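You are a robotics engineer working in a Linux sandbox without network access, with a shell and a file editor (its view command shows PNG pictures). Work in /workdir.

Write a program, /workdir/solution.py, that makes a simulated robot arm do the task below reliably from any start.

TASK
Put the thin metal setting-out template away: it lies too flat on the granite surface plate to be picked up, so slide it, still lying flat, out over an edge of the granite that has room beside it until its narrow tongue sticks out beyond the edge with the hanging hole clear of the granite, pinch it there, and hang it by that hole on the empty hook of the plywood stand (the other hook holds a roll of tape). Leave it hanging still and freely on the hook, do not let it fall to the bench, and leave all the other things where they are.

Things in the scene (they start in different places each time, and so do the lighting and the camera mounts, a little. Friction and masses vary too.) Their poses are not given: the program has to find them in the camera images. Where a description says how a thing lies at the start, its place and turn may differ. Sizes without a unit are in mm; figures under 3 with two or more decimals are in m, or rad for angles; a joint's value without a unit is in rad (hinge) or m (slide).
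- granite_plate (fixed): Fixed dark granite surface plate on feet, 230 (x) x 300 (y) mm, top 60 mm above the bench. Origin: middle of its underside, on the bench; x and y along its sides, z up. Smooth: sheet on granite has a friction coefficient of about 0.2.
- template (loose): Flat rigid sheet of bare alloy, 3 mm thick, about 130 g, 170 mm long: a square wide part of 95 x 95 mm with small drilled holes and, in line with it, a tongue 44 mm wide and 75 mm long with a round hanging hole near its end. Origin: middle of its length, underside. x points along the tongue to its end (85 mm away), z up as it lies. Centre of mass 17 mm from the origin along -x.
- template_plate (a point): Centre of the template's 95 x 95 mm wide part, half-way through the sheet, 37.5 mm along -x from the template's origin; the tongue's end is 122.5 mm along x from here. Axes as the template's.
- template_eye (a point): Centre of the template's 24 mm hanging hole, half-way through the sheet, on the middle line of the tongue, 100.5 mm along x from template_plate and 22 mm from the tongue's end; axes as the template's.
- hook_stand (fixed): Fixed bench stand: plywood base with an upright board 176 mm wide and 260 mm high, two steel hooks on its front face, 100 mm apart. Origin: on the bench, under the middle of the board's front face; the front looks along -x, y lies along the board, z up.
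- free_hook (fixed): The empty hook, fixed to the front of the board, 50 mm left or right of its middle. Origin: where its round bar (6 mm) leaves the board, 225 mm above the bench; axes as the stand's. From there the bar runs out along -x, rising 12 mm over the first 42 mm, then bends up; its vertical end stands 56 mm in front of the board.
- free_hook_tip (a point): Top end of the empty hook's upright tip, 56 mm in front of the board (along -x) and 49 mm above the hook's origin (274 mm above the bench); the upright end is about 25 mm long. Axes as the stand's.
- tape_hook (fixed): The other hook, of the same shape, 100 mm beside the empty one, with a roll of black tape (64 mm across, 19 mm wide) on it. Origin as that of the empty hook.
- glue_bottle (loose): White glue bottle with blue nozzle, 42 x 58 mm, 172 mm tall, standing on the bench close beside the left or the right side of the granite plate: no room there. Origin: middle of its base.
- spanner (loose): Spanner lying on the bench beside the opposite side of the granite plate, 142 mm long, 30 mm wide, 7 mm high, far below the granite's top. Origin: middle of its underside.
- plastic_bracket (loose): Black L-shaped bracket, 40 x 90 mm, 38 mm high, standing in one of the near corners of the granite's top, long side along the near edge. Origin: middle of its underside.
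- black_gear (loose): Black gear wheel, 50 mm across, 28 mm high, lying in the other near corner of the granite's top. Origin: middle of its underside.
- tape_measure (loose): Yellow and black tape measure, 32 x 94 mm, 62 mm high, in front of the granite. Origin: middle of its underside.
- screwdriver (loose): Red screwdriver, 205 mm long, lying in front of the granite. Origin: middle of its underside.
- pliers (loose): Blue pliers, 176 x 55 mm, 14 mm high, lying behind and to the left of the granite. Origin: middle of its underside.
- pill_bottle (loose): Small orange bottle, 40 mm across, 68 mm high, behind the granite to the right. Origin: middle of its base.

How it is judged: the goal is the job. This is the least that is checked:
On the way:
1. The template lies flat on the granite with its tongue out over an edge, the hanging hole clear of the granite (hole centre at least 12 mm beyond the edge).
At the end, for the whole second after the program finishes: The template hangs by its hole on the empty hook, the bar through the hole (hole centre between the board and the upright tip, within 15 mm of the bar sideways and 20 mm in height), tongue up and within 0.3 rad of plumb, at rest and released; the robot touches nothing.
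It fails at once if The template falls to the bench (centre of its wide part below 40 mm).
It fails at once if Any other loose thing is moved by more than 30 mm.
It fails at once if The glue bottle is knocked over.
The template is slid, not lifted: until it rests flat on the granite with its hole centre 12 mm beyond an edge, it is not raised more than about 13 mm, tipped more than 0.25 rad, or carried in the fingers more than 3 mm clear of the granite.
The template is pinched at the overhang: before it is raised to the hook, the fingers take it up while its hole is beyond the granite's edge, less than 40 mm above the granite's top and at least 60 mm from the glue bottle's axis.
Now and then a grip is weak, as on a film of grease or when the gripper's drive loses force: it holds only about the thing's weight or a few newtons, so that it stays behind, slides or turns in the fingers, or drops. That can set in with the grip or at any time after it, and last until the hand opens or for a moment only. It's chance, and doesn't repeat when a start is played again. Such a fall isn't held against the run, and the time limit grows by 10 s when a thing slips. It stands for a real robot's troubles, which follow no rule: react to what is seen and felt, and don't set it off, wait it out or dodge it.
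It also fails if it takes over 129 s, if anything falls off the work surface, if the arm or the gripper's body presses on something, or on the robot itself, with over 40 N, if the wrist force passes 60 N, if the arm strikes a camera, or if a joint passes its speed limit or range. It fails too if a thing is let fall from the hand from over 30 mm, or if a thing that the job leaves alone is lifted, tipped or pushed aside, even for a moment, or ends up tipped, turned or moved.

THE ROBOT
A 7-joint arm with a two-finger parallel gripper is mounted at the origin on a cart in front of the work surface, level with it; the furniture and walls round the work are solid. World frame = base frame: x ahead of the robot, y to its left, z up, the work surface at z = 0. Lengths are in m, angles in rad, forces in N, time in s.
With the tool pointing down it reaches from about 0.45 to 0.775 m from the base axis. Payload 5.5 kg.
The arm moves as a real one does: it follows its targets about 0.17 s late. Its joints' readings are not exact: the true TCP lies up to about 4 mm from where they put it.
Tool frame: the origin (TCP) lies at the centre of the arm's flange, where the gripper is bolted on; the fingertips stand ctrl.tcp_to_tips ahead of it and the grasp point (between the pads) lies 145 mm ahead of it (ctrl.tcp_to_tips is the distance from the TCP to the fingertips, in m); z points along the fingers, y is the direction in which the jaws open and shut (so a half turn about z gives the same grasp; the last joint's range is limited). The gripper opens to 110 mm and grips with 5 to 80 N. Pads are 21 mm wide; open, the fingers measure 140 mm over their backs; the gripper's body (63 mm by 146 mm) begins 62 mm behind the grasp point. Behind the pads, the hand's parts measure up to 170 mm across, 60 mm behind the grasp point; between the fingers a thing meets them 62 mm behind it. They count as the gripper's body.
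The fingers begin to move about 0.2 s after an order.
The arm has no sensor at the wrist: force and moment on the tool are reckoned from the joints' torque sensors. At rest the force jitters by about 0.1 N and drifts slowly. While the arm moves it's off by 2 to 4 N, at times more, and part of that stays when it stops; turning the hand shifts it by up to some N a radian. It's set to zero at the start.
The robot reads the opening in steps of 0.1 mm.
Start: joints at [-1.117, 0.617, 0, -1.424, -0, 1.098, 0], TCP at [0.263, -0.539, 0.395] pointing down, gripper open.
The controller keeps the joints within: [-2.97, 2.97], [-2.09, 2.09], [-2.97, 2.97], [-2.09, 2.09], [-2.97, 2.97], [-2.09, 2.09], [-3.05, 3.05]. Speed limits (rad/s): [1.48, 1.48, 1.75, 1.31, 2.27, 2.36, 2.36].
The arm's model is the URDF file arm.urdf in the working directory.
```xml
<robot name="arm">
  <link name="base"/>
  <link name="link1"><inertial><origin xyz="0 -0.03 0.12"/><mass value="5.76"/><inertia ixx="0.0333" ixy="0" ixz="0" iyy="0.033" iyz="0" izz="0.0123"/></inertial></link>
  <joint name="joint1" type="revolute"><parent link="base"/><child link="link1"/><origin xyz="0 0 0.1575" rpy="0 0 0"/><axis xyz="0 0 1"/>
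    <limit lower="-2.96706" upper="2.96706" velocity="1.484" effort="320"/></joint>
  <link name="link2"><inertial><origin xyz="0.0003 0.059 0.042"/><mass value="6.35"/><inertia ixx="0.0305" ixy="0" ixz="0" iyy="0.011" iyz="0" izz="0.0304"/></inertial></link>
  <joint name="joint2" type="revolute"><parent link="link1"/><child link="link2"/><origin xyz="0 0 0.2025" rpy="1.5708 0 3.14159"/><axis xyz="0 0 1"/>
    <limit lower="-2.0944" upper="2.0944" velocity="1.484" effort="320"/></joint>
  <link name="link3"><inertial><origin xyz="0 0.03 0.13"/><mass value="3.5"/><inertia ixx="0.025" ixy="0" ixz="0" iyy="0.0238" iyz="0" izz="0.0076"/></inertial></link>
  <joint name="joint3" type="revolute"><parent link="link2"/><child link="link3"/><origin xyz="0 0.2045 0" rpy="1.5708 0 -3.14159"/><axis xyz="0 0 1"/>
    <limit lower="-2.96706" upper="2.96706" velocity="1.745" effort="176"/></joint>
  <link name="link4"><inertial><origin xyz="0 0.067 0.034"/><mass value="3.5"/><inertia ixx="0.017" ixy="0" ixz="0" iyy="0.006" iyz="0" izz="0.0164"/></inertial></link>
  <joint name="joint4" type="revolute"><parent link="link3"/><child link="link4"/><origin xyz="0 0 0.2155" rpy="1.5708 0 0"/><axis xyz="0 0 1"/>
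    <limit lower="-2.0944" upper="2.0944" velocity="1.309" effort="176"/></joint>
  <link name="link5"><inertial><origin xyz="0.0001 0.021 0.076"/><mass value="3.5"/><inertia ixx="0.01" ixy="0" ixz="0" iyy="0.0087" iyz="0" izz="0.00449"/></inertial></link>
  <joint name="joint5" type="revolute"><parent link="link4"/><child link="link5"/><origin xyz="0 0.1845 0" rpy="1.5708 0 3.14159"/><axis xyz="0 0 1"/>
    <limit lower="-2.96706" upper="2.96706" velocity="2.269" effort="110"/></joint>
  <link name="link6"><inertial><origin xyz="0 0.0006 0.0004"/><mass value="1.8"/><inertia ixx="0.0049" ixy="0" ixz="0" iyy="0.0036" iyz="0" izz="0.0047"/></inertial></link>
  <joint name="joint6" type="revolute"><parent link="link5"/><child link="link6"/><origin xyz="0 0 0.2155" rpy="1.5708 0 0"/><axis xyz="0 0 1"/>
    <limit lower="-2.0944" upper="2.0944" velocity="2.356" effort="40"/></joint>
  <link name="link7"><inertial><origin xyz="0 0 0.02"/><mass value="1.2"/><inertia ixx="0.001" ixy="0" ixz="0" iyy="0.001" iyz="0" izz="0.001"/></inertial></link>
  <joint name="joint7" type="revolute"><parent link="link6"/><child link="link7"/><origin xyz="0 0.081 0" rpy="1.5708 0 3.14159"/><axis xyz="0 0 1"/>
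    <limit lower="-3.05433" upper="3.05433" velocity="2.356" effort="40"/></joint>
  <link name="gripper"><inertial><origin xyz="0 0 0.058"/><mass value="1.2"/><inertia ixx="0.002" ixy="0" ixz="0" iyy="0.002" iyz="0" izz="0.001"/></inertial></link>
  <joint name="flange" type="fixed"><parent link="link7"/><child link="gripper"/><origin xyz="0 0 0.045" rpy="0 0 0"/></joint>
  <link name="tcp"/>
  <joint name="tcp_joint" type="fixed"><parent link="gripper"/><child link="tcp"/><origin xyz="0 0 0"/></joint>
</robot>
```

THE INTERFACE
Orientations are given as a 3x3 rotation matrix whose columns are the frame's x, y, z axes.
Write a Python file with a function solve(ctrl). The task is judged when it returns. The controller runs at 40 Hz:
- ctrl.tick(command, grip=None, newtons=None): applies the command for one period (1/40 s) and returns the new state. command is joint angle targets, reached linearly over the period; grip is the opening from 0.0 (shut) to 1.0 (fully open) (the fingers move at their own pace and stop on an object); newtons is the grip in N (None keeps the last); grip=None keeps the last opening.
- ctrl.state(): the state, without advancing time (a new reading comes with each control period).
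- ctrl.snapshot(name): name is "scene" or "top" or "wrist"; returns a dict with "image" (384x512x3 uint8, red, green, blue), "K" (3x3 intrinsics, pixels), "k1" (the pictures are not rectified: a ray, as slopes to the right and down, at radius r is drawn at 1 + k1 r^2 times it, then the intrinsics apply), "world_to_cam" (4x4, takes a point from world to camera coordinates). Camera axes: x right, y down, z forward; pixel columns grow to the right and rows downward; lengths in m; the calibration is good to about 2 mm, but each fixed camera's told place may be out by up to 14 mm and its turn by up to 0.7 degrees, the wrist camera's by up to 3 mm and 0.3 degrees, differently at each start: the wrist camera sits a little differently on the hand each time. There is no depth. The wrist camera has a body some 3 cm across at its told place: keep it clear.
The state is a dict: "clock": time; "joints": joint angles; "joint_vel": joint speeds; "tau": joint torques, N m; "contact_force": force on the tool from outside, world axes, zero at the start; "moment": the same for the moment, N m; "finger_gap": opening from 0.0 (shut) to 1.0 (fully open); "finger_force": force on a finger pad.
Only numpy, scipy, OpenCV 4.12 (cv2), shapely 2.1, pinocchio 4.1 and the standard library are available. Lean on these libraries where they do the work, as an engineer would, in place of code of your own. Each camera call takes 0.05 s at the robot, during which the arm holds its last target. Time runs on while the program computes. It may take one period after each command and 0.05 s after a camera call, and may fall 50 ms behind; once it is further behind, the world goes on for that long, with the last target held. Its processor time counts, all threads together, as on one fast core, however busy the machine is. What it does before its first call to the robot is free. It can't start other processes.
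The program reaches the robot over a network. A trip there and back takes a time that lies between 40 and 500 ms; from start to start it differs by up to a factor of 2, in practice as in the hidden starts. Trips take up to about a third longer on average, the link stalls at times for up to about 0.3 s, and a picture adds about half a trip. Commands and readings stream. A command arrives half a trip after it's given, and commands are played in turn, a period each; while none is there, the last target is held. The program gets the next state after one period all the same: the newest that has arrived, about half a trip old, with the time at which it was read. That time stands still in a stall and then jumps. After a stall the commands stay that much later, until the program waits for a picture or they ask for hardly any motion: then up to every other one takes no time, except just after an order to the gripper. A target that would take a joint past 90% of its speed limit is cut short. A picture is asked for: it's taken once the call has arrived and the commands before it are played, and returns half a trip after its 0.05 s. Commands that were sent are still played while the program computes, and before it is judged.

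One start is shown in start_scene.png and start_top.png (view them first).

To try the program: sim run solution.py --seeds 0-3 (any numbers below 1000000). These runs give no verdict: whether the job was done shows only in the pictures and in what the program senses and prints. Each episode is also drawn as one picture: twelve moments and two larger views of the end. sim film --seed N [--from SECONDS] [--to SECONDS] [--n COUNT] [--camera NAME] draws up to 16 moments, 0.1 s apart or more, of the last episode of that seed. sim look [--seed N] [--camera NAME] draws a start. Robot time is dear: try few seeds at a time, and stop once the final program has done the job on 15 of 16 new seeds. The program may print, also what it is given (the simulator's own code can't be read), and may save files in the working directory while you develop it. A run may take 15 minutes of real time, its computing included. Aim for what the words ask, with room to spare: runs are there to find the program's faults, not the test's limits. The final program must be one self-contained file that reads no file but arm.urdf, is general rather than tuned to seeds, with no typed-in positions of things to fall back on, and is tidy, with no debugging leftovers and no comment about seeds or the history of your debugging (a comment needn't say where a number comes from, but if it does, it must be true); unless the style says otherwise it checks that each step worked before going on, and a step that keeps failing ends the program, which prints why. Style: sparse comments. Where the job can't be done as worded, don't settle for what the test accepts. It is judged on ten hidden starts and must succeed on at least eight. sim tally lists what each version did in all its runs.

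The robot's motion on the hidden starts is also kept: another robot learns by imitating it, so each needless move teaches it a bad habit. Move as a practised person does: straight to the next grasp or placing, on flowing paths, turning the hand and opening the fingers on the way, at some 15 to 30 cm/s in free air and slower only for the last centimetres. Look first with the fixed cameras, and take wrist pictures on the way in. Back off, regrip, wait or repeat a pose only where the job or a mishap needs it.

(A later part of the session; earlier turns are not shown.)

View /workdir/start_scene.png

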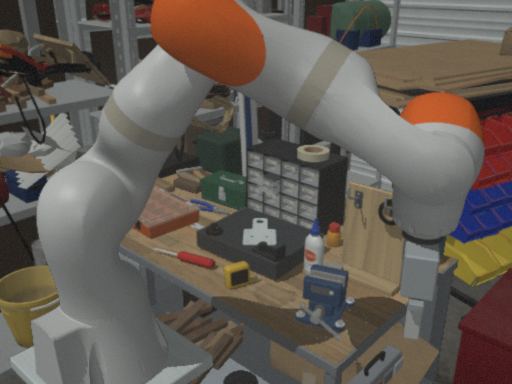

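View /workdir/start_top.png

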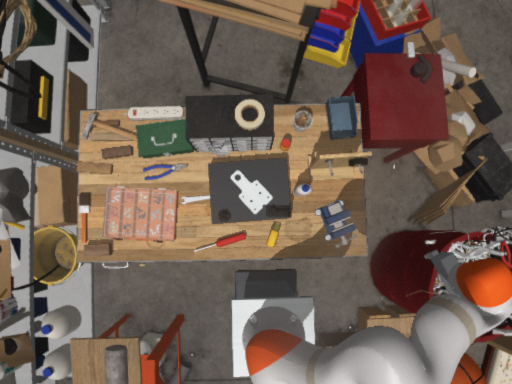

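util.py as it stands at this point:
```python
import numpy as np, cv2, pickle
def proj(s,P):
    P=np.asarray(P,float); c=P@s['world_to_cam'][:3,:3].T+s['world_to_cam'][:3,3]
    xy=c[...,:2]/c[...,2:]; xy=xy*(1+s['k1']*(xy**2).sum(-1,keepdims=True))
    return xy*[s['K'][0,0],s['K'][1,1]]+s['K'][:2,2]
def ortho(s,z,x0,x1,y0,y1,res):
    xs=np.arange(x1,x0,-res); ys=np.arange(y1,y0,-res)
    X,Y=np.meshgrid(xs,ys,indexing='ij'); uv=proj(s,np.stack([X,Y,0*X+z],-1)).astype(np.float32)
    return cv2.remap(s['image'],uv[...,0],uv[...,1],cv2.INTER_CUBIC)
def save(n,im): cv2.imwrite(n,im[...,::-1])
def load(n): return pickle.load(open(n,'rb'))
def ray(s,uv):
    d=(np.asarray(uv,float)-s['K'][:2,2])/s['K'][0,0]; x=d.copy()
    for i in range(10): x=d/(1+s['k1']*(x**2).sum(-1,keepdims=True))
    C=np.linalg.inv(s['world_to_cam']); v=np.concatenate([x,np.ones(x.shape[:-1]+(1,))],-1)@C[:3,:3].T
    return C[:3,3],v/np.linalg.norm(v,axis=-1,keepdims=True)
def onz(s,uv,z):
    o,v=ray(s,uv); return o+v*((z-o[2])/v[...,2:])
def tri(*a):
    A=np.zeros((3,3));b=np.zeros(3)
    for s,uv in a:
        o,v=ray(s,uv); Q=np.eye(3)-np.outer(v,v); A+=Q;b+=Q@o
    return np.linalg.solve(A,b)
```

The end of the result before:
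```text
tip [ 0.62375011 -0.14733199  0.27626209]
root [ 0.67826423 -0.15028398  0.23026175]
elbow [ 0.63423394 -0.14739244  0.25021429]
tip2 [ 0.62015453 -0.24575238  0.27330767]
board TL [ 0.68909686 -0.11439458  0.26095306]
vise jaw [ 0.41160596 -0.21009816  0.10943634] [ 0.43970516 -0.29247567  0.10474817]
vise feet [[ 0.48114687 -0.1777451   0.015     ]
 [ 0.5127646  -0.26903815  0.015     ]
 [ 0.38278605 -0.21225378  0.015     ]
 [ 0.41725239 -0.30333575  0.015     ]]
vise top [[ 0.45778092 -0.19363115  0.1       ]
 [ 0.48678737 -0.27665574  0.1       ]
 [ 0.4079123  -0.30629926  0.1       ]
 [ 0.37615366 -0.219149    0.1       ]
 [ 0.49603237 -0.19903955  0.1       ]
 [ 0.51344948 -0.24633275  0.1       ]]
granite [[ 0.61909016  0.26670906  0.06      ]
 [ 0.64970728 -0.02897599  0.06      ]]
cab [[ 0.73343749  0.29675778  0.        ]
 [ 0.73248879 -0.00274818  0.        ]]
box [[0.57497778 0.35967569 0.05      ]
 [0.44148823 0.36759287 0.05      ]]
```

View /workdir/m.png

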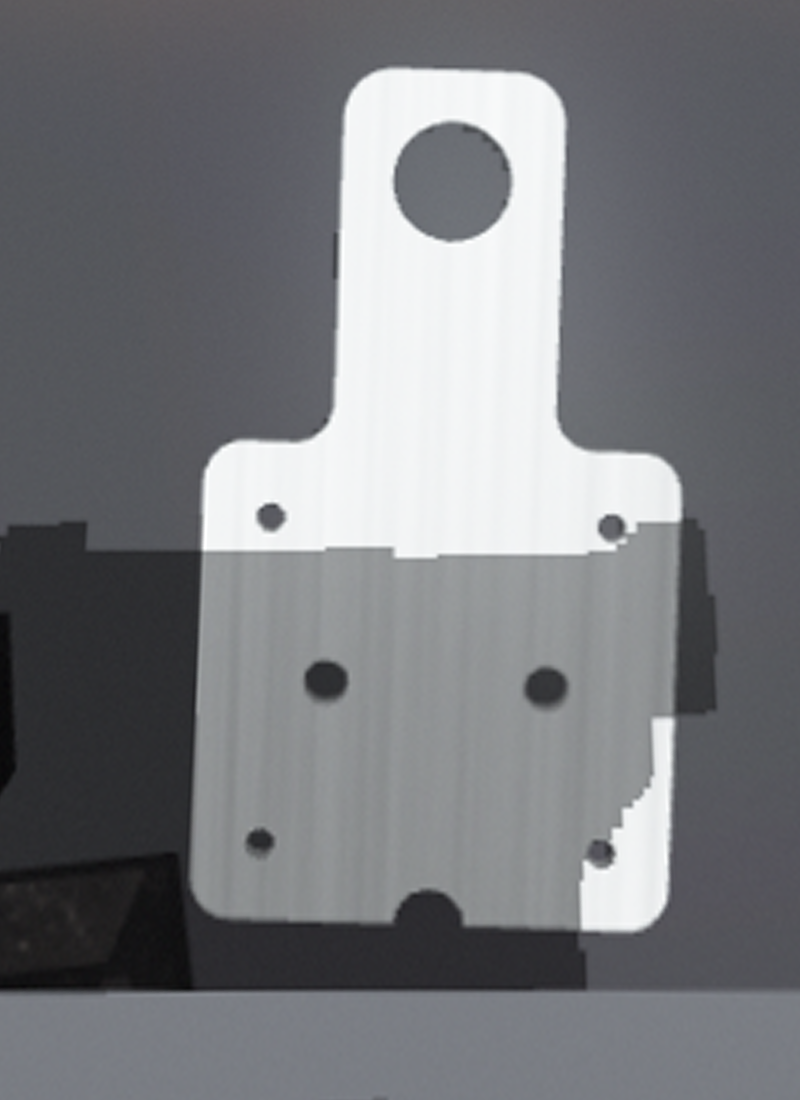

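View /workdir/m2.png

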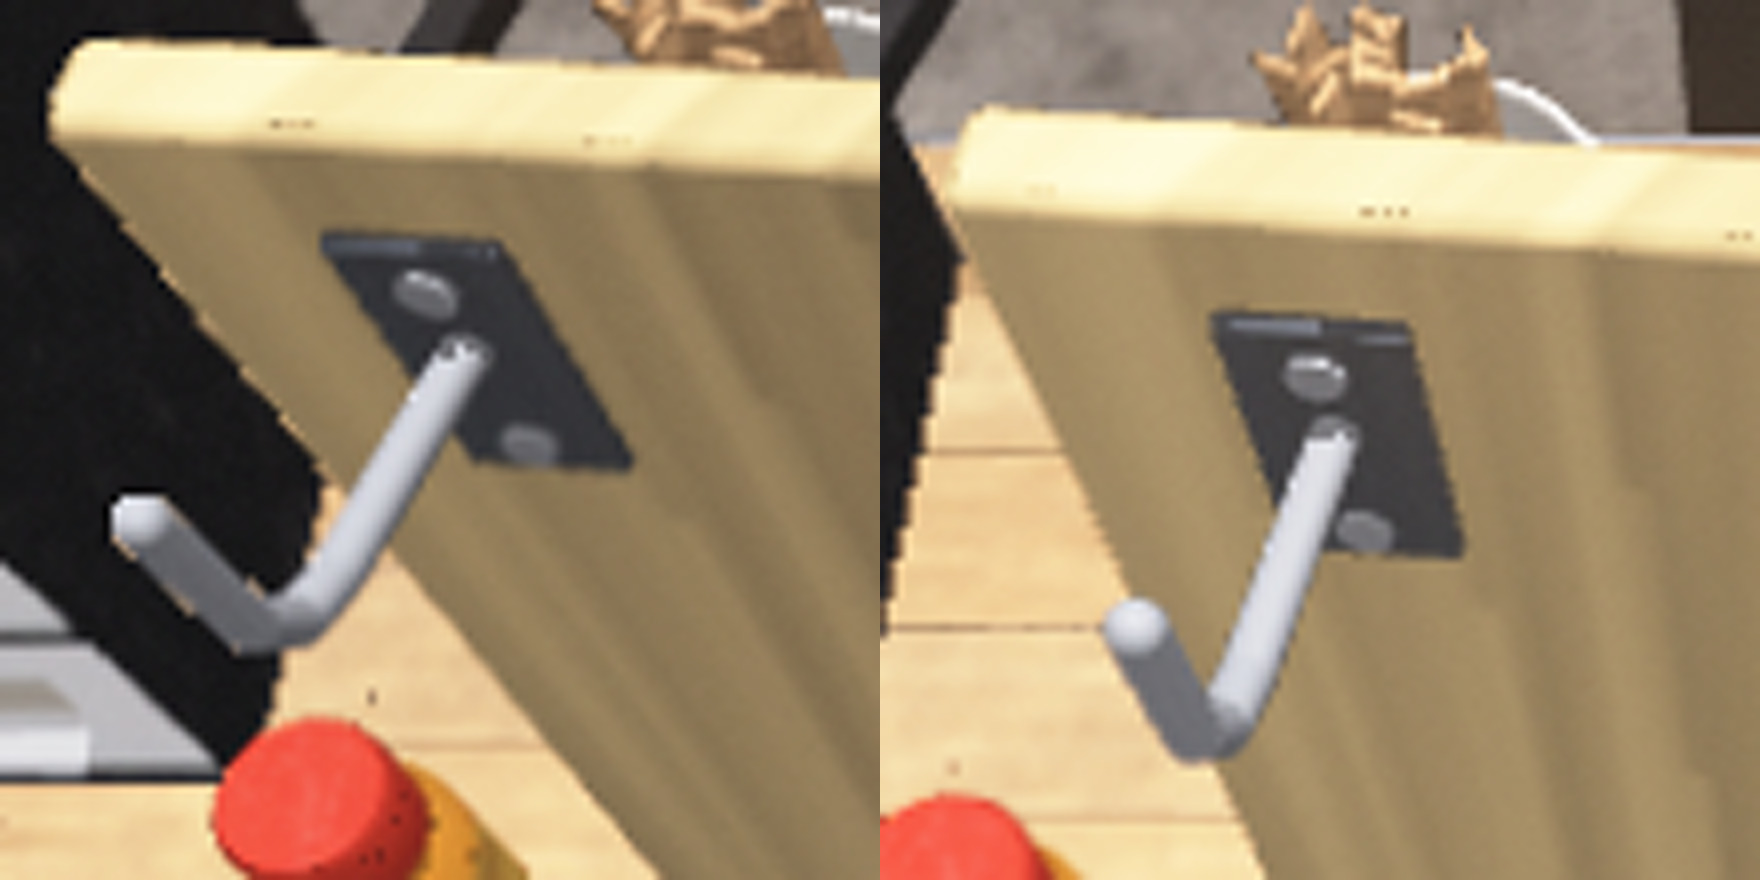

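```bash
cd /workdir; cat > kin.py <<'E'
import numpy as np, pinocchio as pin
from scipy.spatial.transform import Rotation as Rot
M=pin.buildModelFromUrdf('arm.urdf'); D=M.createData(); F=M.getFrameId('tcp')
def fk(q):
    pin.framesForwardKinematics(M,D,q); return D.oMf[F].homogeneous.copy()
def ik(T,q,q3):
    q=q.copy(); q[2]=q3
    for i in range(60):
        C=fk(q); e=np.r_[T[:3,3]-C[:3,3],pin.log3(T[:3,:3]@C[:3,:3].T)]
        if np.abs(e).max()<1e-6: break
        J=pin.computeFrameJacobian(M,D,q,F,pin.LOCAL_WORLD_ALIGNED); J[:,2]=0
        d=J.T@np.linalg.solve(J@J.T+1e-6*np.eye(6),e); q+=d*min(1,0.3/np.abs(d).max())
    return q
def pose(p,yaw,tilt,L=0.145):
    T=np.eye(4); T[:3,:3]=(Rot.from_euler('z',yaw)*Rot.from_euler('y',np.pi-tilt)).as_matrix(); T[:3,3]=p-L*T[:3,2]; return T
E
python - <<'E'
from kin import *
np.set_printoptions(precision=2,suppress=True,linewidth=150)
r=np.radians
path=[(56,65,35),(56,24,40),(50,16,55),(42,10,72),(33,1,90)]
for sg in (1,-1):
  for hx,hy,sy in [(0.62,-0.15,-0.1),(0.62,-0.15,0.1),(0.655,-0.185,0),(0.69,-0.32,0.15),(0.62,-0.32,0.15)]:
    for q3 in ((0.3,0.6) if sg>0 else (0,-0.3)):
      q3=-q3*-1
      q=np.array([-0.3,0.6,0,-1.4,0,1.1,-sg*2.9]); 
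      print(sg,hx,hy,sy,q3)
      for b,z,th in path:
        p=np.array([hx-b*1e-3*np.cos(sy),hy-b*1e-3*np.sin(sy),0.225+z*1e-3])
        q=ik(pose(p,sg*np.pi+sy,r(45-th)),q,q3)
        if th in(35,55,90): print('    ',q,end='')
      print()
E
```

```text
1 0.62 -0.15 -0.1 0.3
     [-0.42  0.66  0.3  -1.27 -0.2   1.4  -3.16]     [-0.48  0.53  0.3  -1.63 -0.17  0.83 -3.17]     [-0.56  0.46  0.3  -2.07 -0.31 -0.14 -3.06]
1 0.62 -0.15 -0.1 0.6
     [-0.59  0.72  0.6  -1.27 -0.38  1.44 -3.03]     [-0.69  0.58  0.6  -1.63 -0.4   0.87 -3.  ]     [-0.81  0.51  0.6  -2.07 -2.6   0.16 -0.86]
1 0.62 -0.15 0.1 0.3
     [-0.42  0.67  0.3  -1.27 -0.23  1.4  -3.35]     [-0.51  0.54  0.3  -1.62 -0.12  0.84 -3.44]     [-0.66  0.48  0.3  -2.02  1.74  0.24 -5.34]
1 0.62 -0.15 0.1 0.6
     [-0.59  0.72  0.6  -1.27 -0.42  1.44 -3.23]     [-0.72  0.6   0.6  -1.62 -0.35  0.87 -3.27]     [-0.9   0.54  0.6  -2.02  1.83  0.1  -5.51]
1 0.655 -0.185 0 0.3
     [-0.44  0.77  0.3  -1.09 -0.24  1.48 -3.3 ]     [-0.52  0.63  0.3  -1.48 -0.16  0.9  -3.34]     [-0.65  0.54  0.3  -1.92  1.71  0.16 -5.24]
1 0.655 -0.185 0 0.6
     [-0.58  0.82  0.6  -1.09 -0.44  1.52 -3.18]     [-0.71  0.68  0.6  -1.48 -0.4   0.93 -3.18]     [-0.88  0.6   0.6  -1.92 -0.68 -0.02 -2.94]
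1 0.69 -0.32 0.15 0.3
     [-0.53  1.02  0.3  -0.64 -0.34  1.66 -3.65]     [-0.67  0.84  0.3  -1.11 -0.13  1.08 -3.72]     [-0.85  0.75  0.3  -1.54  0.87  0.46 -4.69]
1 0.69 -0.32 0.15 0.6
     [-0.62  1.05  0.6  -0.64 -0.59  1.7  -3.57]     [-0.81  0.89  0.6  -1.11 -0.4   1.12 -3.58]     [-1.04  0.81  0.6  -1.54  0.43  0.37 -4.38]
1 0.62 -0.32 0.15 0.3
     [-0.63  0.82  0.3  -1.01 -0.31  1.5  -3.65]     [-0.75  0.7   0.3  -1.35 -0.1   0.98 -3.78]     [-0.95  0.65  0.3  -1.72  1.03  0.48 -4.91]
1 0.62 -0.32 0.15 0.6
     [-0.76  0.87  0.6  -1.01 -0.52  1.54 -3.54]     [-0.93  0.75  0.6  -1.35 -0.35  1.01 -3.62]     [-1.16  0.72  0.6  -1.72  0.68  0.36 -4.66]
-1 0.62 -0.15 -0.1 0
     [-0.24  0.65  0.   -1.27 -0.02  1.39  3.01]     [-0.26  0.51  0.   -1.63  0.04  0.82  2.96]     [-0.31  0.44  0.   -2.07  2.32  0.2   0.66]
-1 0.62 -0.15 -0.1 -0.3
     [-0.06  0.66 -0.3  -1.27  0.15  1.4   2.89]     [-0.04  0.53 -0.3  -1.63  0.25  0.84  2.8 ]     [-0.06  0.46 -0.3  -2.07  2.11  0.3   0.94]
-1 0.62 -0.15 0.1 0
     [-0.24  0.65  0.   -1.27 -0.06  1.38  2.82]     [-0.3   0.52  0.   -1.62  0.09  0.84  2.69]     [-0.41  0.47  0.   -2.02  1.74  0.36  1.01]
-1 0.62 -0.15 0.1 -0.3
     [-0.06  0.67 -0.3  -1.27  0.12  1.39  2.7 ]     [-0.08  0.54 -0.3  -1.62  0.3   0.86  2.54]     [-0.16  0.48 -0.3  -2.02  1.76  0.48  1.07]
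-1 0.655 -0.185 0 0
     [-0.28  0.75  0.   -1.09 -0.05  1.46  2.87]     [-0.32  0.61  0.   -1.48  0.07  0.89  2.78]     [-0.41  0.53  0.   -1.92  1.72  0.29  1.12]
-1 0.655 -0.185 0 -0.3
     [-0.12  0.77 -0.3  -1.09  0.15  1.47  2.76]     [-0.12  0.63 -0.3  -1.48  0.3   0.91  2.63]     [-0.17  0.54 -0.3  -1.92  1.74  0.41  1.18]
-1 0.69 -0.32 0.15 0
     [-0.44  1.    0.   -0.64 -0.1   1.64  2.55]     [-0.51  0.82  0.   -1.11  0.12  1.08  2.43]     [-0.65  0.73  0.   -1.54  1.15  0.59  1.44]
-1 0.69 -0.32 0.15 -0.3
     [-0.35  1.02 -0.3  -0.64  0.15  1.65  2.47]     [-0.36  0.84 -0.3  -1.11  0.37  1.11  2.3 ]     [-0.44  0.75 -0.3  -1.54  1.35  0.73  1.36]
-1 0.62 -0.32 0.15 0
     [-0.48  0.8   0.   -1.01 -0.1   1.47  2.53]     [-0.57  0.68  0.   -1.35  0.14  0.98  2.35]     [-0.73  0.63  0.   -1.72  1.24  0.61  1.26]
-1 0.62 -0.32 0.15 -0.3
     [-0.34  0.82 -0.3  -1.01  0.1   1.47  2.41]     [-0.38  0.7  -0.3  -1.35  0.37  1.01  2.21]     [-0.51  0.65 -0.3  -1.72  1.4   0.75  1.2 ]
```

```bash
cd /workdir; python - <<'E'
from util import *
rows=[]
for i in (1,2,5,6,11):
    s=load(f'data/cap{i}.pkl')['top']
    im=ortho(s,0.26,0.52,0.78,-0.42,-0.04,0.001)
    f=im.astype(float); w=(f[...,0]-f[...,2])/(f[...,0]+f[...,2]+20)
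    g=ortho(s,0.06,0.37,0.63,-0.12,0.26,0.001)
    sc=cv2.cvtColor(np.clip(128+w*300,0,255).astype(np.uint8),cv2.COLOR_GRAY2RGB)
    rows.append(np.hstack([im,sc,np.clip(g.astype(int)*2,0,255).astype(np.uint8)]))
    print(i,'granite',g[30,200],'board',[im[k,200] for k in range(100,160,20)])
save('m.png',np.vstack(rows))
o=load('data/ex0.pkl')
save('m2.png',np.vstack([np.hstack([cv2.resize(o[k]['image'][230:345,90:170],None,fx=5,fy=5,interpolation=cv2.INTER_CUBIC),cv2.resize(o[k]['image'][230:345,360:440],None,fx=5,fy=5,interpolation=cv2.INTER_CUBIC)]) for k in (2,6)]))
from kin import *
s=o[2]; T=fk(s['q'])
for y in (0.055,-0.055):
  for x in (-.0105,.0105):
    for z in (0.1575,0.1325,0.12): print(x,y,z,proj(s,(T@[x,y,z,1])[:3]).round(1))
E
```

View /workdir/m.png

View /workdir/m2.png

```text
1 granite [161 161 162] board [array([203, 166, 120], dtype=uint8), array([179, 146, 106], dtype=uint8), array([214, 181, 130], dtype=uint8)]
2 granite [82 83 86] board [array([41, 36, 31], dtype=uint8), array([13, 12, 10], dtype=uint8), array([243, 221, 163], dtype=uint8)]
5 granite [245 244 244] board [array([227, 187, 133], dtype=uint8), array([239, 228, 170], dtype=uint8), array([29, 24, 17], dtype=uint8)]
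6 granite [221 214 212] board [array([191, 156, 112], dtype=uint8), array([86, 70, 53], dtype=uint8), array([71, 56, 41], dtype=uint8)]
11 granite [220 221 222] board [array([119,  97,  69], dtype=uint8), array([226, 198, 145], dtype=uint8), array([71, 59, 41], dtype=uint8)]
-0.0105 0.055 0.1575 [147.3 246. ]
-0.0105 0.055 0.1325 [127.  274.2]
-0.0105 0.055 0.12 [113.8 292.5]
0.0105 0.055 0.1575 [152.  286.3]
0.0105 0.055 0.1325 [133.6 320.1]
0.0105 0.055 0.12 [121.9 341.6]
-0.0105 -0.055 0.1575 [389.5 245.5]
-0.0105 -0.055 0.1325 [413.5 273.5]
-0.0105 -0.055 0.12 [428.9 291.6]
0.0105 -0.055 0.1575 [384.2 285.8]
0.0105 -0.055 0.1325 [405.8 319.3]
0.0105 -0.055 0.12 [419.6 340.6]
```

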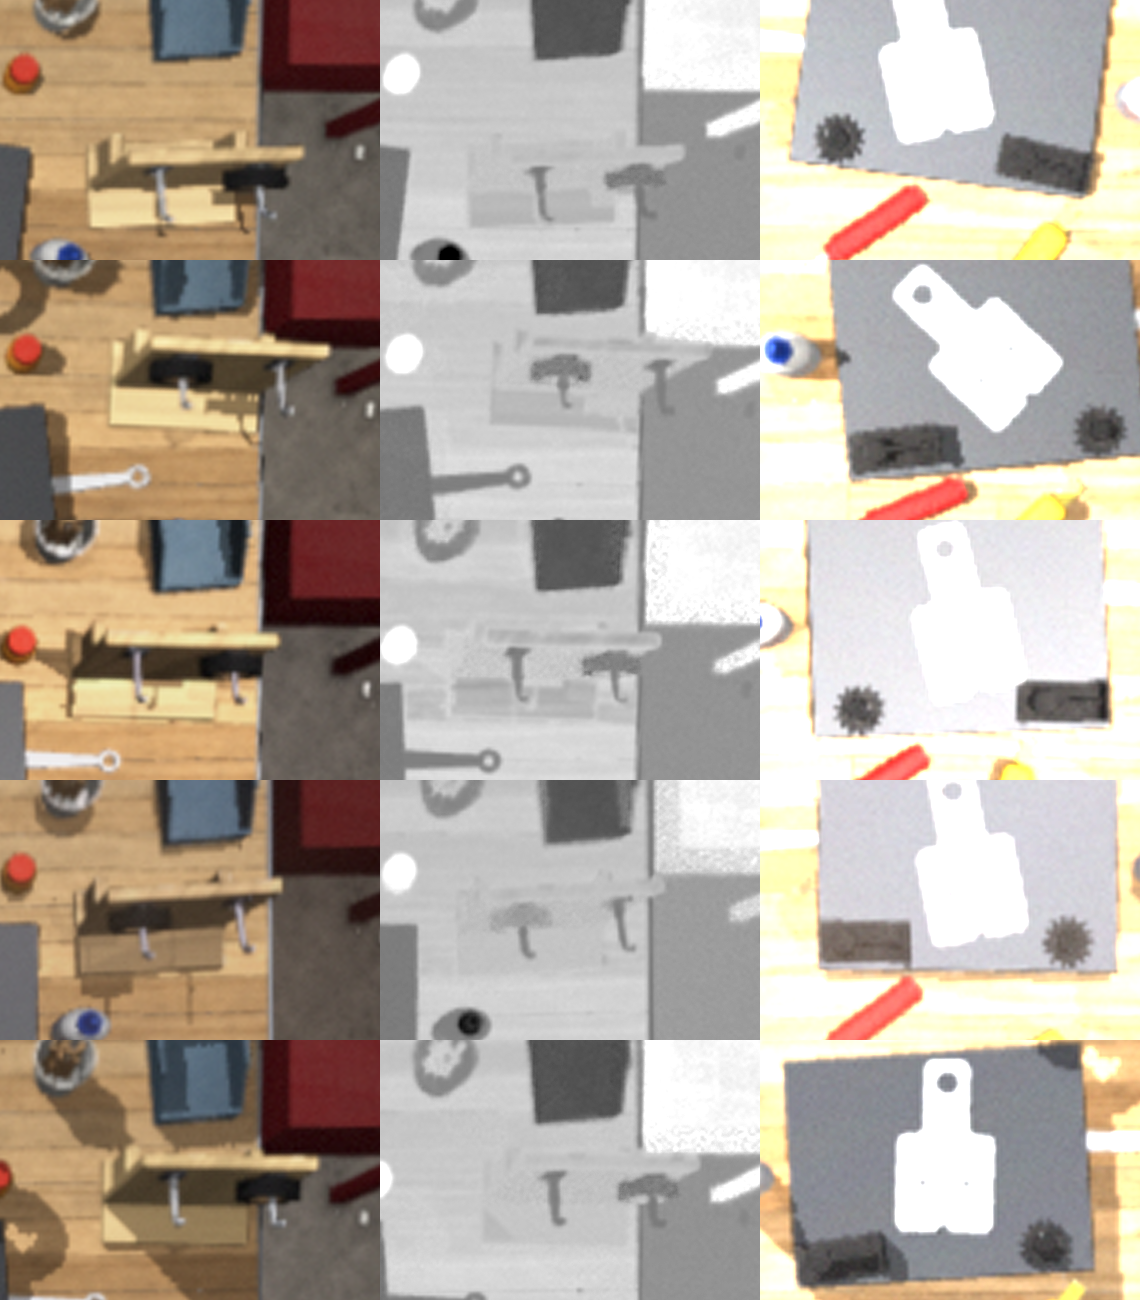

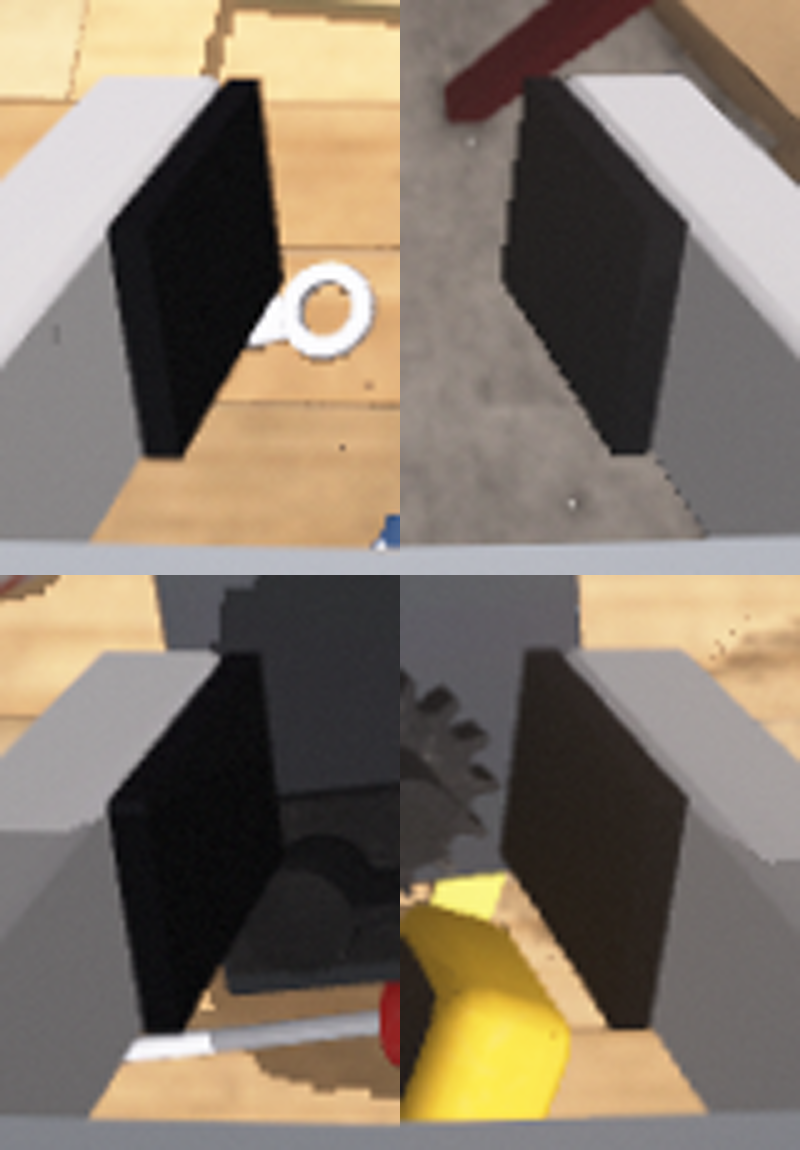

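```bash
cd /workdir; cat > core.py <<'E'
"""Slide the template over an edge of the granite, pinch its tongue and hang it on the empty hook."""
import cv2
import numpy as np
import pinocchio as pin
import shapely
from scipy.interpolate import BSpline
from scipy.optimize import least_squares
from scipy.spatial.transform import Rotation

cv2.setNumThreads(1)
MM = 1e-3
DEG = np.pi / 180
PERIOD = 1 / 40

# The template's frame has its origin at the eye, half-way through the sheet, and x along the tongue.
SHEET = 3 * MM
EYE_RADIUS = 12 * MM
PLATE_X = -100.5 * MM
OUTLINE = shapely.union(shapely.box(-0.148, -0.0475, -0.053, 0.0475), shapely.box(-0.06, -0.022, 0.022, 0.022))
GRANITE_HALF = np.array([0.115, 0.15])
GRANITE_TOP = 0.06
LYING_Z = GRANITE_TOP + SHEET / 2
HOOK_Z = 0.225
HOOK_LINE = np.array([[0, 0, 0], [-42, 0, 12], [-52, 0, 17], [-56, 0, 24], [-56, 0, 49]]) * MM
BAR_RADIUS = 3 * MM

# The hand's frame has the tool's axes and its origin at the grasp point.
GRASP_REACH = 0.145
TIP = 12.5 * MM
FULL_GAP = 0.11


class Failure(Exception):
    pass


# ---------------------------------------------------------------- geometry

def frame(x=0.0, y=0.0, z=0.0, yaw=0.0, roll=0.0, pitch=0.0):
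    T = np.eye(4)
    T[:3, :3] = Rotation.from_euler("ZXY", [yaw, roll, pitch]).as_matrix()
    T[:3, 3] = x, y, z
    return T


def frames(poses):
    """Rows of (x, y, z, yaw, roll, pitch) as 4x4 matrices."""
    poses = np.atleast_2d(poses)
    T = np.tile(np.eye(4), (len(poses), 1, 1))
    T[:, :3, :3] = Rotation.from_euler("ZXY", poses[:, 3:]).as_matrix()
    T[:, :3, 3] = poses[:, :3]
    return T


def apply(T, points):
    return np.asarray(points) @ T[:3, :3].T + T[:3, 3]


def heading(T):
    return np.arctan2(T[1, 0], T[0, 0])


def near(angle, reference):
    return reference + (angle - reference + np.pi) % (2 * np.pi) - np.pi


def unit(v):
    return v / np.linalg.norm(v, axis=-1, keepdims=True)


def grid(*axes):
    return np.stack(np.meshgrid(*axes, indexing="ij"), -1).reshape(-1, len(axes)).astype(float)


def rim(shape, step, z=0.0):
    xy = shapely.get_coordinates(shapely.line_interpolate_point(shape.boundary, np.arange(0, shape.length, step)))
    return np.c_[xy, np.full(len(xy), z)]


def curve(*control, samples=40):
    """A smooth path from the first control point to the last that rounds the corners between."""
    degree = min(2, len(control) - 1)
    knots = np.r_[[0] * degree, np.linspace(0, 1, len(control) - degree + 1), [1] * degree]
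    return BSpline(knots, np.array(control), degree)(np.linspace(0, 1, samples))


# ---------------------------------------------------------------- pictures

class View:
    """A picture with its camera, and colour cues that tell the materials apart."""

    def __init__(self, shot):
        self.K, self.k1 = shot["K"], shot["k1"]
        self.pose = np.linalg.inv(shot["world_to_cam"])
        self.free = np.ones(shot["image"].shape[:2], np.float32)
        r, g, b = cv2.split(shot["image"].astype(np.float32))
        self.red, self.green, self.blue = r, g, b
        self.grey = (r + g + b) / 3
        self.cool = b - r
        self.metal = np.clip(2 * b - r, 0, b)
        self.wood = np.clip(((r - b) / (r + b + 20) - 0.06) / 0.08, 0, 1)

    def project(self, points):
        p = apply(np.linalg.inv(self.pose), points)
        slope = p[..., :2] / np.maximum(p[..., 2:], 1e-3)
        radius2 = np.minimum((slope ** 2).sum(-1, keepdims=True), 2.0)
        return slope * (1 + self.k1 * radius2) * self.K.diagonal()[:2] + self.K[:2, 2]

    def back_project(self, pixels, z):
        slope = cv2.undistortPoints(np.asarray(pixels, float).reshape(-1, 1, 2), self.K, np.array([self.k1, 0, 0, 0]))[:, 0]
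        rays = np.c_[slope, np.ones(len(slope))] @ self.pose[:3, :3].T
        return self.pose[:3, 3] + rays * (z - self.pose[2, 3]) / rays[:, 2:]

    def hide(self, points):
        cv2.fillConvexPoly(self.free, cv2.convexHull(self.project(points).round().astype(np.int32)), 0)


def sample(image, pixels):
    pixels = np.asarray(pixels, np.float32)
    flat = pixels.reshape(-1, pixels.shape[-2], 2)
    return cv2.remap(image, flat, None, cv2.INTER_LINEAR).reshape(pixels.shape[:-1])


def search(view, parts, low, high, yaws, step=3 * MM):
    """Best planar pose in a window for parts = [(cue image, points at one height, weight)], and its score."""
    pad = int(max(np.hypot(*points[:, :2].T).max() for _, points, _ in parts) / step) + 2
    nx, ny = (np.subtract(high, low) / step).astype(int) + 1
    xs, ys = low[0] + step * np.arange(-pad, nx + pad), low[1] + step * np.arange(-pad, ny + pad)
    pixels = {z: view.project(grid(xs, ys, [z])).reshape(len(xs), len(ys), 2) for z in {p[0, 2] for _, p, _ in parts}}
    maps = [sample(cue, pixels[points[0, 2]]) * np.float32(weight / len(points)) for cue, points, weight in parts]
    best = (-np.inf, None)
    for yaw in yaws:
        turn = frame(yaw=yaw)
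        score = np.zeros((nx, ny), np.float32)
        for cue_map, (_, points, _) in zip(maps, parts):
            for i, j in (apply(turn, points)[:, :2] / step).round().astype(int) + pad:
                score += cue_map[i:i + nx, j:j + ny]
        i, j = np.unravel_index(score.argmax(), score.shape)
        if score[i, j] > best[0]:
            best = (score[i, j], frame(xs[i + pad], ys[j + pad], 0, yaw))
    return best[1], best[0]


def edge(start, end, outward, count):
    """Rows of (point, tangent, outward direction) along a straight edge."""
    start, end = np.asarray(start, float), np.asarray(end, float)
    points = start + np.outer((np.arange(count) + 0.5) / count, end - start)
    return np.stack(np.broadcast_arrays(points, unit(end - start), np.asarray(outward, float)), 1)


def circle_edge(x, y, radius, count):
    angle = np.arange(count) * 2 * np.pi / count
    radial = np.c_[np.cos(angle), np.sin(angle), 0 * angle]
    return np.stack([[x, y, 0] + radius * radial, np.cross([0, 0, 1], radial), -radial], 1)


def template_edges(eye):
    rows = [circle_edge(0, 0, EYE_RADIUS, 28), edge((0.022, -0.012, 0), (0.022, 0.012, 0), (1, 0, 0), 6)]
    for s in (-1, 1):
        rows += [edge((-0.045, s * 0.022, 0), (0.012, s * 0.022, 0), (0, s, 0), 12),
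                 edge((-0.053, s * 0.03, 0), (-0.053, s * 0.04, 0), (1, 0, 0), 4),
                 edge((-0.14, s * 0.0475, 0), (-0.061, s * 0.0475, 0), (0, s, 0), 18),
                 edge((-0.148, s * 0.009, 0), (-0.148, s * 0.04, 0), (-1, 0, 0), 7)]
    rows = np.concatenate(rows)
    wall_seen = ((eye - rows[:, 0]) * rows[:, 2]).sum(1) > 0
    rows[:, 0, 2] = np.where(wall_seen, -1, 1) * np.sign(eye[2]) * SHEET / 2
    return rows


def granite_edges(eye):
    rows = []
    for normal in np.array([[1.0, 0], [0, 1], [-1, 0], [0, -1]]):
        middle, along = normal * GRANITE_HALF, normal[::-1] * (GRANITE_HALF - 0.01)
        if (eye[:2] - middle) @ normal < 0:
            rows.append(edge((*(middle - along), GRANITE_TOP), (*(middle + along), GRANITE_TOP), (*normal, 0), 40))
    return np.concatenate(rows)


def hook_edges(eye):
    rows = []
    for start, end, count in zip(HOOK_LINE, HOOK_LINE[1:], (14, 3, 2, 8)):
        side = unit(np.cross(end - start, eye - start))
        rows += [edge(start + s * BAR_RADIUS * side, end + s * BAR_RADIUS * side, s * side, count) for s in (-1, 1)]
    up = unit(np.cross(eye - end, side))
    for angle in np.linspace(0.2, np.pi - 0.2, 8):
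        out = np.cos(angle) * side + np.sin(angle) * up
        rows.append([[end + BAR_RADIUS * out, np.cross(unit(eye - end), out), out]])
    return np.concatenate(rows)


def pad_edges(gap):
    rows = []
    for s in (-1, 1):
        face, back, w = s * gap / 2, s * (gap / 2 + 3 * MM), 10.5 * MM
        rows += [edge((-w, back, -TIP), (-w, back, TIP), (-1, 0, 0), 10),
                 edge((-w, back, -TIP), (w, back, -TIP), (0, s, 0), 10),
                 edge((w, face, -TIP), (w, face, TIP), (1, 0, 0), 10),
                 edge((-w, face, TIP), (w, face, TIP), (0, -s, 0), 10),
                 edge((-w, face, TIP), (-w, back, TIP), (0, 0, 1), 2),
                 edge((w, face, -TIP), (w, back, -TIP), (1, 0, 0), 2)]
    return np.concatenate(rows)


def image_edges(view, model, pose):
    """The model's edge points in its own frame, with their pixels and outward image normals."""
    rows = model(apply(np.linalg.inv(pose), view.pose[:3, 3]))
    pixels, ahead, outside = (view.project(apply(pose, rows[:, 0] + offset))
                              for offset in (0, MM * rows[:, 1], MM * rows[:, 2]))
    normals = unit(ahead - pixels)[:, ::-1] * [1, -1]
    normals *= np.where((normals * (outside - pixels)).sum(1) < 0, -1, 1)[:, None]
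    return rows[:, 0], pixels, normals


def edge_steps(view, cue, pixels, normals):
    """How much the cue falls outwards across each pixel; zero where the view is blocked."""
    clear = sample(view.free, pixels - 2 * normals) * sample(view.free, pixels + 2 * normals) > 0.99
    return (sample(cue, pixels - 0.75 * normals) - sample(cue, pixels + 0.75 * normals)) * clear, clear


def fit(sights, model, prior, sigma, start=None, reach=(8, 4, 2), contrast=12):
    """Fit a model's edges in sights = [(view, cue)]; sigma (x, y, z, yaw, roll, pitch) is in the prior's frame.

    Returns the pose and the share of the edge points in plain view that were matched.
    """
    sigma = np.r_[sigma, 0.3]
    loose = np.flatnonzero(sigma)

    def unpack(x):
        values = np.zeros(7)
        values[loose] = x * sigma[loose]
        return prior @ frame(*values[:6]), values[6]

    def errors(x):
        pose, bloom = unpack(x)
        return np.concatenate([((view.project(apply(pose, points)) - found) * normals).sum(1) + bloom
                               for view, points, found, normals in matches])

    x, pose = np.zeros(len(loose)), prior if start is None else start
    for span in reach:
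        matches, seen = [], 0
        offsets = np.arange(-span, span + 0.1, 0.25)
        for view, cue in sights:
            points, pixels, normals = image_edges(view, model, pose)
            steps, clear = edge_steps(view, cue, pixels[:, None] + offsets[:, None] * normals[:, None], normals[:, None])
            peak = (steps * (1 - 0.4 * (offsets / span) ** 2)).argmax(1)
            height = steps[np.arange(len(peak)), peak]
            crest = np.maximum(steps - 0.6 * height[:, None], 0) * (np.abs(offsets - offsets[peak, None]) < 1.6)
            visible = clear[:, len(offsets) // 2]
            good = visible & (height > contrast)
            shift = (crest[good] @ offsets) / crest[good].sum(1)
            matches.append((view, points[good], pixels[good] + shift[:, None] * normals[good], normals[good]))
            seen += visible.sum()
        if sum(len(m[1]) for m in matches) < 10:
            return pose, 0.0
        x = least_squares(lambda x: np.r_[errors(x), 0.7 * x], x, loss="cauchy" if span < reach[0] else "soft_l1",
                          f_scale=max(0.6, span / 6), ftol=1e-3, max_nfev=12).x
        pose = unpack(x)[0]
    return pose, (np.abs(errors(x)) < 1).sum() / seen


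def best_start(view, cue, model, pose, changes, contrast=40):
    """The pose, among small changes of it, whose edges the picture supports best."""
    points, _, normals = image_edges(view, model, pose)
    trials = pose @ frames(changes)
    pixels = view.project(points @ trials[:, :3, :3].transpose(0, 2, 1) + trials[:, None, :3, 3])
    steps, _ = edge_steps(view, cv2.GaussianBlur(cue, (0, 0), 1.0), pixels, normals)
    return trials[np.clip(steps, -contrast / 2, contrast).sum(1).argmax()]


# ---------------------------------------------------------------- finding things from above

WINDOW = np.array([[0.35, -0.5], [0.8, 0.5]])


def find_granite(top):
    slab = shapely.box(*-GRANITE_HALF, *GRANITE_HALF)
    stone = (1 - top.wood) * (top.grey > 25)
    parts = [(stone, rim(slab.buffer(-0.008), 0.03, GRANITE_TOP), 1),
             (top.wood, rim(slab.buffer(0.008), 0.03, GRANITE_TOP), 1)]
    pose, score = search(top, parts, *WINDOW, np.arange(-0.4, 0.41, 0.08), 6 * MM)
    pose, share = fit([(top, top.cool)], granite_edges, pose, (0.02, 0.02, 0.01, 0.1, 0, 0), reach=(3, 1.5))
    if score < 1.5 or share < 0.5:
        raise Failure("the granite plate is not to be seen from above")
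    return pose


def find_template(view, low, high, z=LYING_Z):
    """The template's pose where it lies flat in a window, or None."""
    shine = np.clip((view.metal - 90) / 60, 0, 1)
    body = shapely.affinity.translate(OUTLINE, 0.063)
    parts = [(shine, rim(body.buffer(-0.006), 0.02, z), 1), (shine, rim(body.buffer(0.007), 0.02, z), -1)]
    pose, score = search(view, parts, low, high, np.arange(-np.pi, np.pi, 6 * DEG), 4 * MM)
    pose, share = fit([(view, view.metal)], template_edges, pose @ frame(0.063, 0, z), (0.01, 0.01, 0, 0.1, 0, 0), reach=(2, 1.5))
    return pose if score > 0.55 and share > 0.5 else None


def find_stand(top, low, high):
    """The stand's pose and the side (+1 for left) of its empty hook."""
    black = np.clip((55 - top.grey) / 20, 0, 1) * (1 - top.wood)
    steel = np.clip((top.metal - 50) / 70, 0, 1)
    plank = top.wood * np.clip(top.grey / 170, 0, 1)
    found = []
    for side in (-1, 1):
        y = side * 0.05
        parts = [(black, grid([-0.016, -0.022], -y + np.linspace(-0.022, 0.022, 5), [0.232]), 1),
                 (steel, grid(np.linspace(-0.045, -0.009, 7), [y], [0.232]), 1),
                 (steel, grid(np.linspace(-0.045, -0.009, 4), [y - 0.009, y + 0.009], [0.232]), -1),
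                 (steel, grid([-0.04, -0.046], [-y], [0.232]), 0.4),
                 (plank, grid([0.004, 0.01], np.linspace(-0.082, 0.082, 8), [0.26]), 1),
                 (top.grey / 200, grid([-0.005], np.linspace(-0.03, 0.03, 4), [0.26]), -0.4)]
        found.append((*search(top, parts, low, high, np.arange(-0.36, 0.37, 0.06)), side))
    pose, score, side = max(found, key=lambda f: f[1])
    print([round(float(f[1]),2) for f in found],end=' ')
    if score < 1.8:
        raise Failure("the hook stand is not to be seen from above")
    return pose, side
E
cat > t1.py <<'E'
from core import *
import util,time
ims=[]
for i in range(12):
    d=util.load(f'data/cap{i}.pkl'); t=time.process_time()
    top=View(d['top']); G=find_granite(top); t1=time.process_time()
    T=find_template(top,G[:2,3]-0.09,G[:2,3]+0.09); t2=time.process_time()
    S,side=find_stand(top,*WINDOW); t3=time.process_time()
    print(i,G[:3,3].round(3),round(heading(G),2),'T',apply(np.linalg.inv(G)@T,[PLATE_X,0,0]).round(3),round(heading(T),2),'S',S[:2,3].round(3),round(heading(S),2),side,np.round([t1-t,t2-t1,t3-t2],3))
    im=cv2.resize(d['top']['image'],None,fx=4,fy=4,interpolation=cv2.INTER_CUBIC)
    P=np.vstack([apply(G,granite_edges(np.array([0,0,1.]))[:,0]),apply(T,rim(OUTLINE,0.01)),apply(S,HOOK_LINE+[0,side*.05,HOOK_Z]),apply(S,grid([0],np.linspace(-.088,.088,10),[.26]))])
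    for u in (top.project(P)+.5)*4-.5: cv2.circle(im,tuple(u.round().astype(int)),1,(255,0,255),-1)
    ims.append(im[520:950,800:1520])
util.save('m.png',np.vstack([np.hstack(ims[i:i+3]) for i in range(0,12,3)]))
E
python t1.py
```

View /workdir/m.png

```text
[1.64, 2.87] 0 [ 0.509  0.119 -0.001] 0.11 T [-0.036 -0.     0.063] -0.03 S [ 0.671 -0.188] -0.06 1 [0.117 0.029 0.239]
[1.69, 2.88] 1 [0.56  0.068 0.054] -0.13 T [-0.017  0.014  0.007] 0.22 S [ 0.623 -0.257] 0.0 1 [0.072 0.029 0.204]
[2.88, 2.11] 2 [0.536 0.033 0.002] 0.09 T [-0.011 -0.007  0.06 ] 0.81 S [ 0.689 -0.281] -0.06 -1 [0.047 0.03  0.158]
[2.94, 2.0] 
Traceback (most recent call last):
  File "/workdir/t1.py", line 9, in <module>
    print(i,G[:3,3].round(3),round(heading(G),2),'T',apply(np.linalg.inv(G)@T,[PLATE_X,0,0]).round(3),round(heading(T),2),'S',S[:2,3].round(3),round(heading(S),2),side,np.round([t1-t,t2-t1,t3-t2],3))
                                                           ~~~~~~~~~~~~~~~~^~
ValueError: matmul: Input operand 1 does not have enough dimensions (has 0, gufunc core with signature (n?,k),(k,m?)->(n?,m?) requires 1)
```

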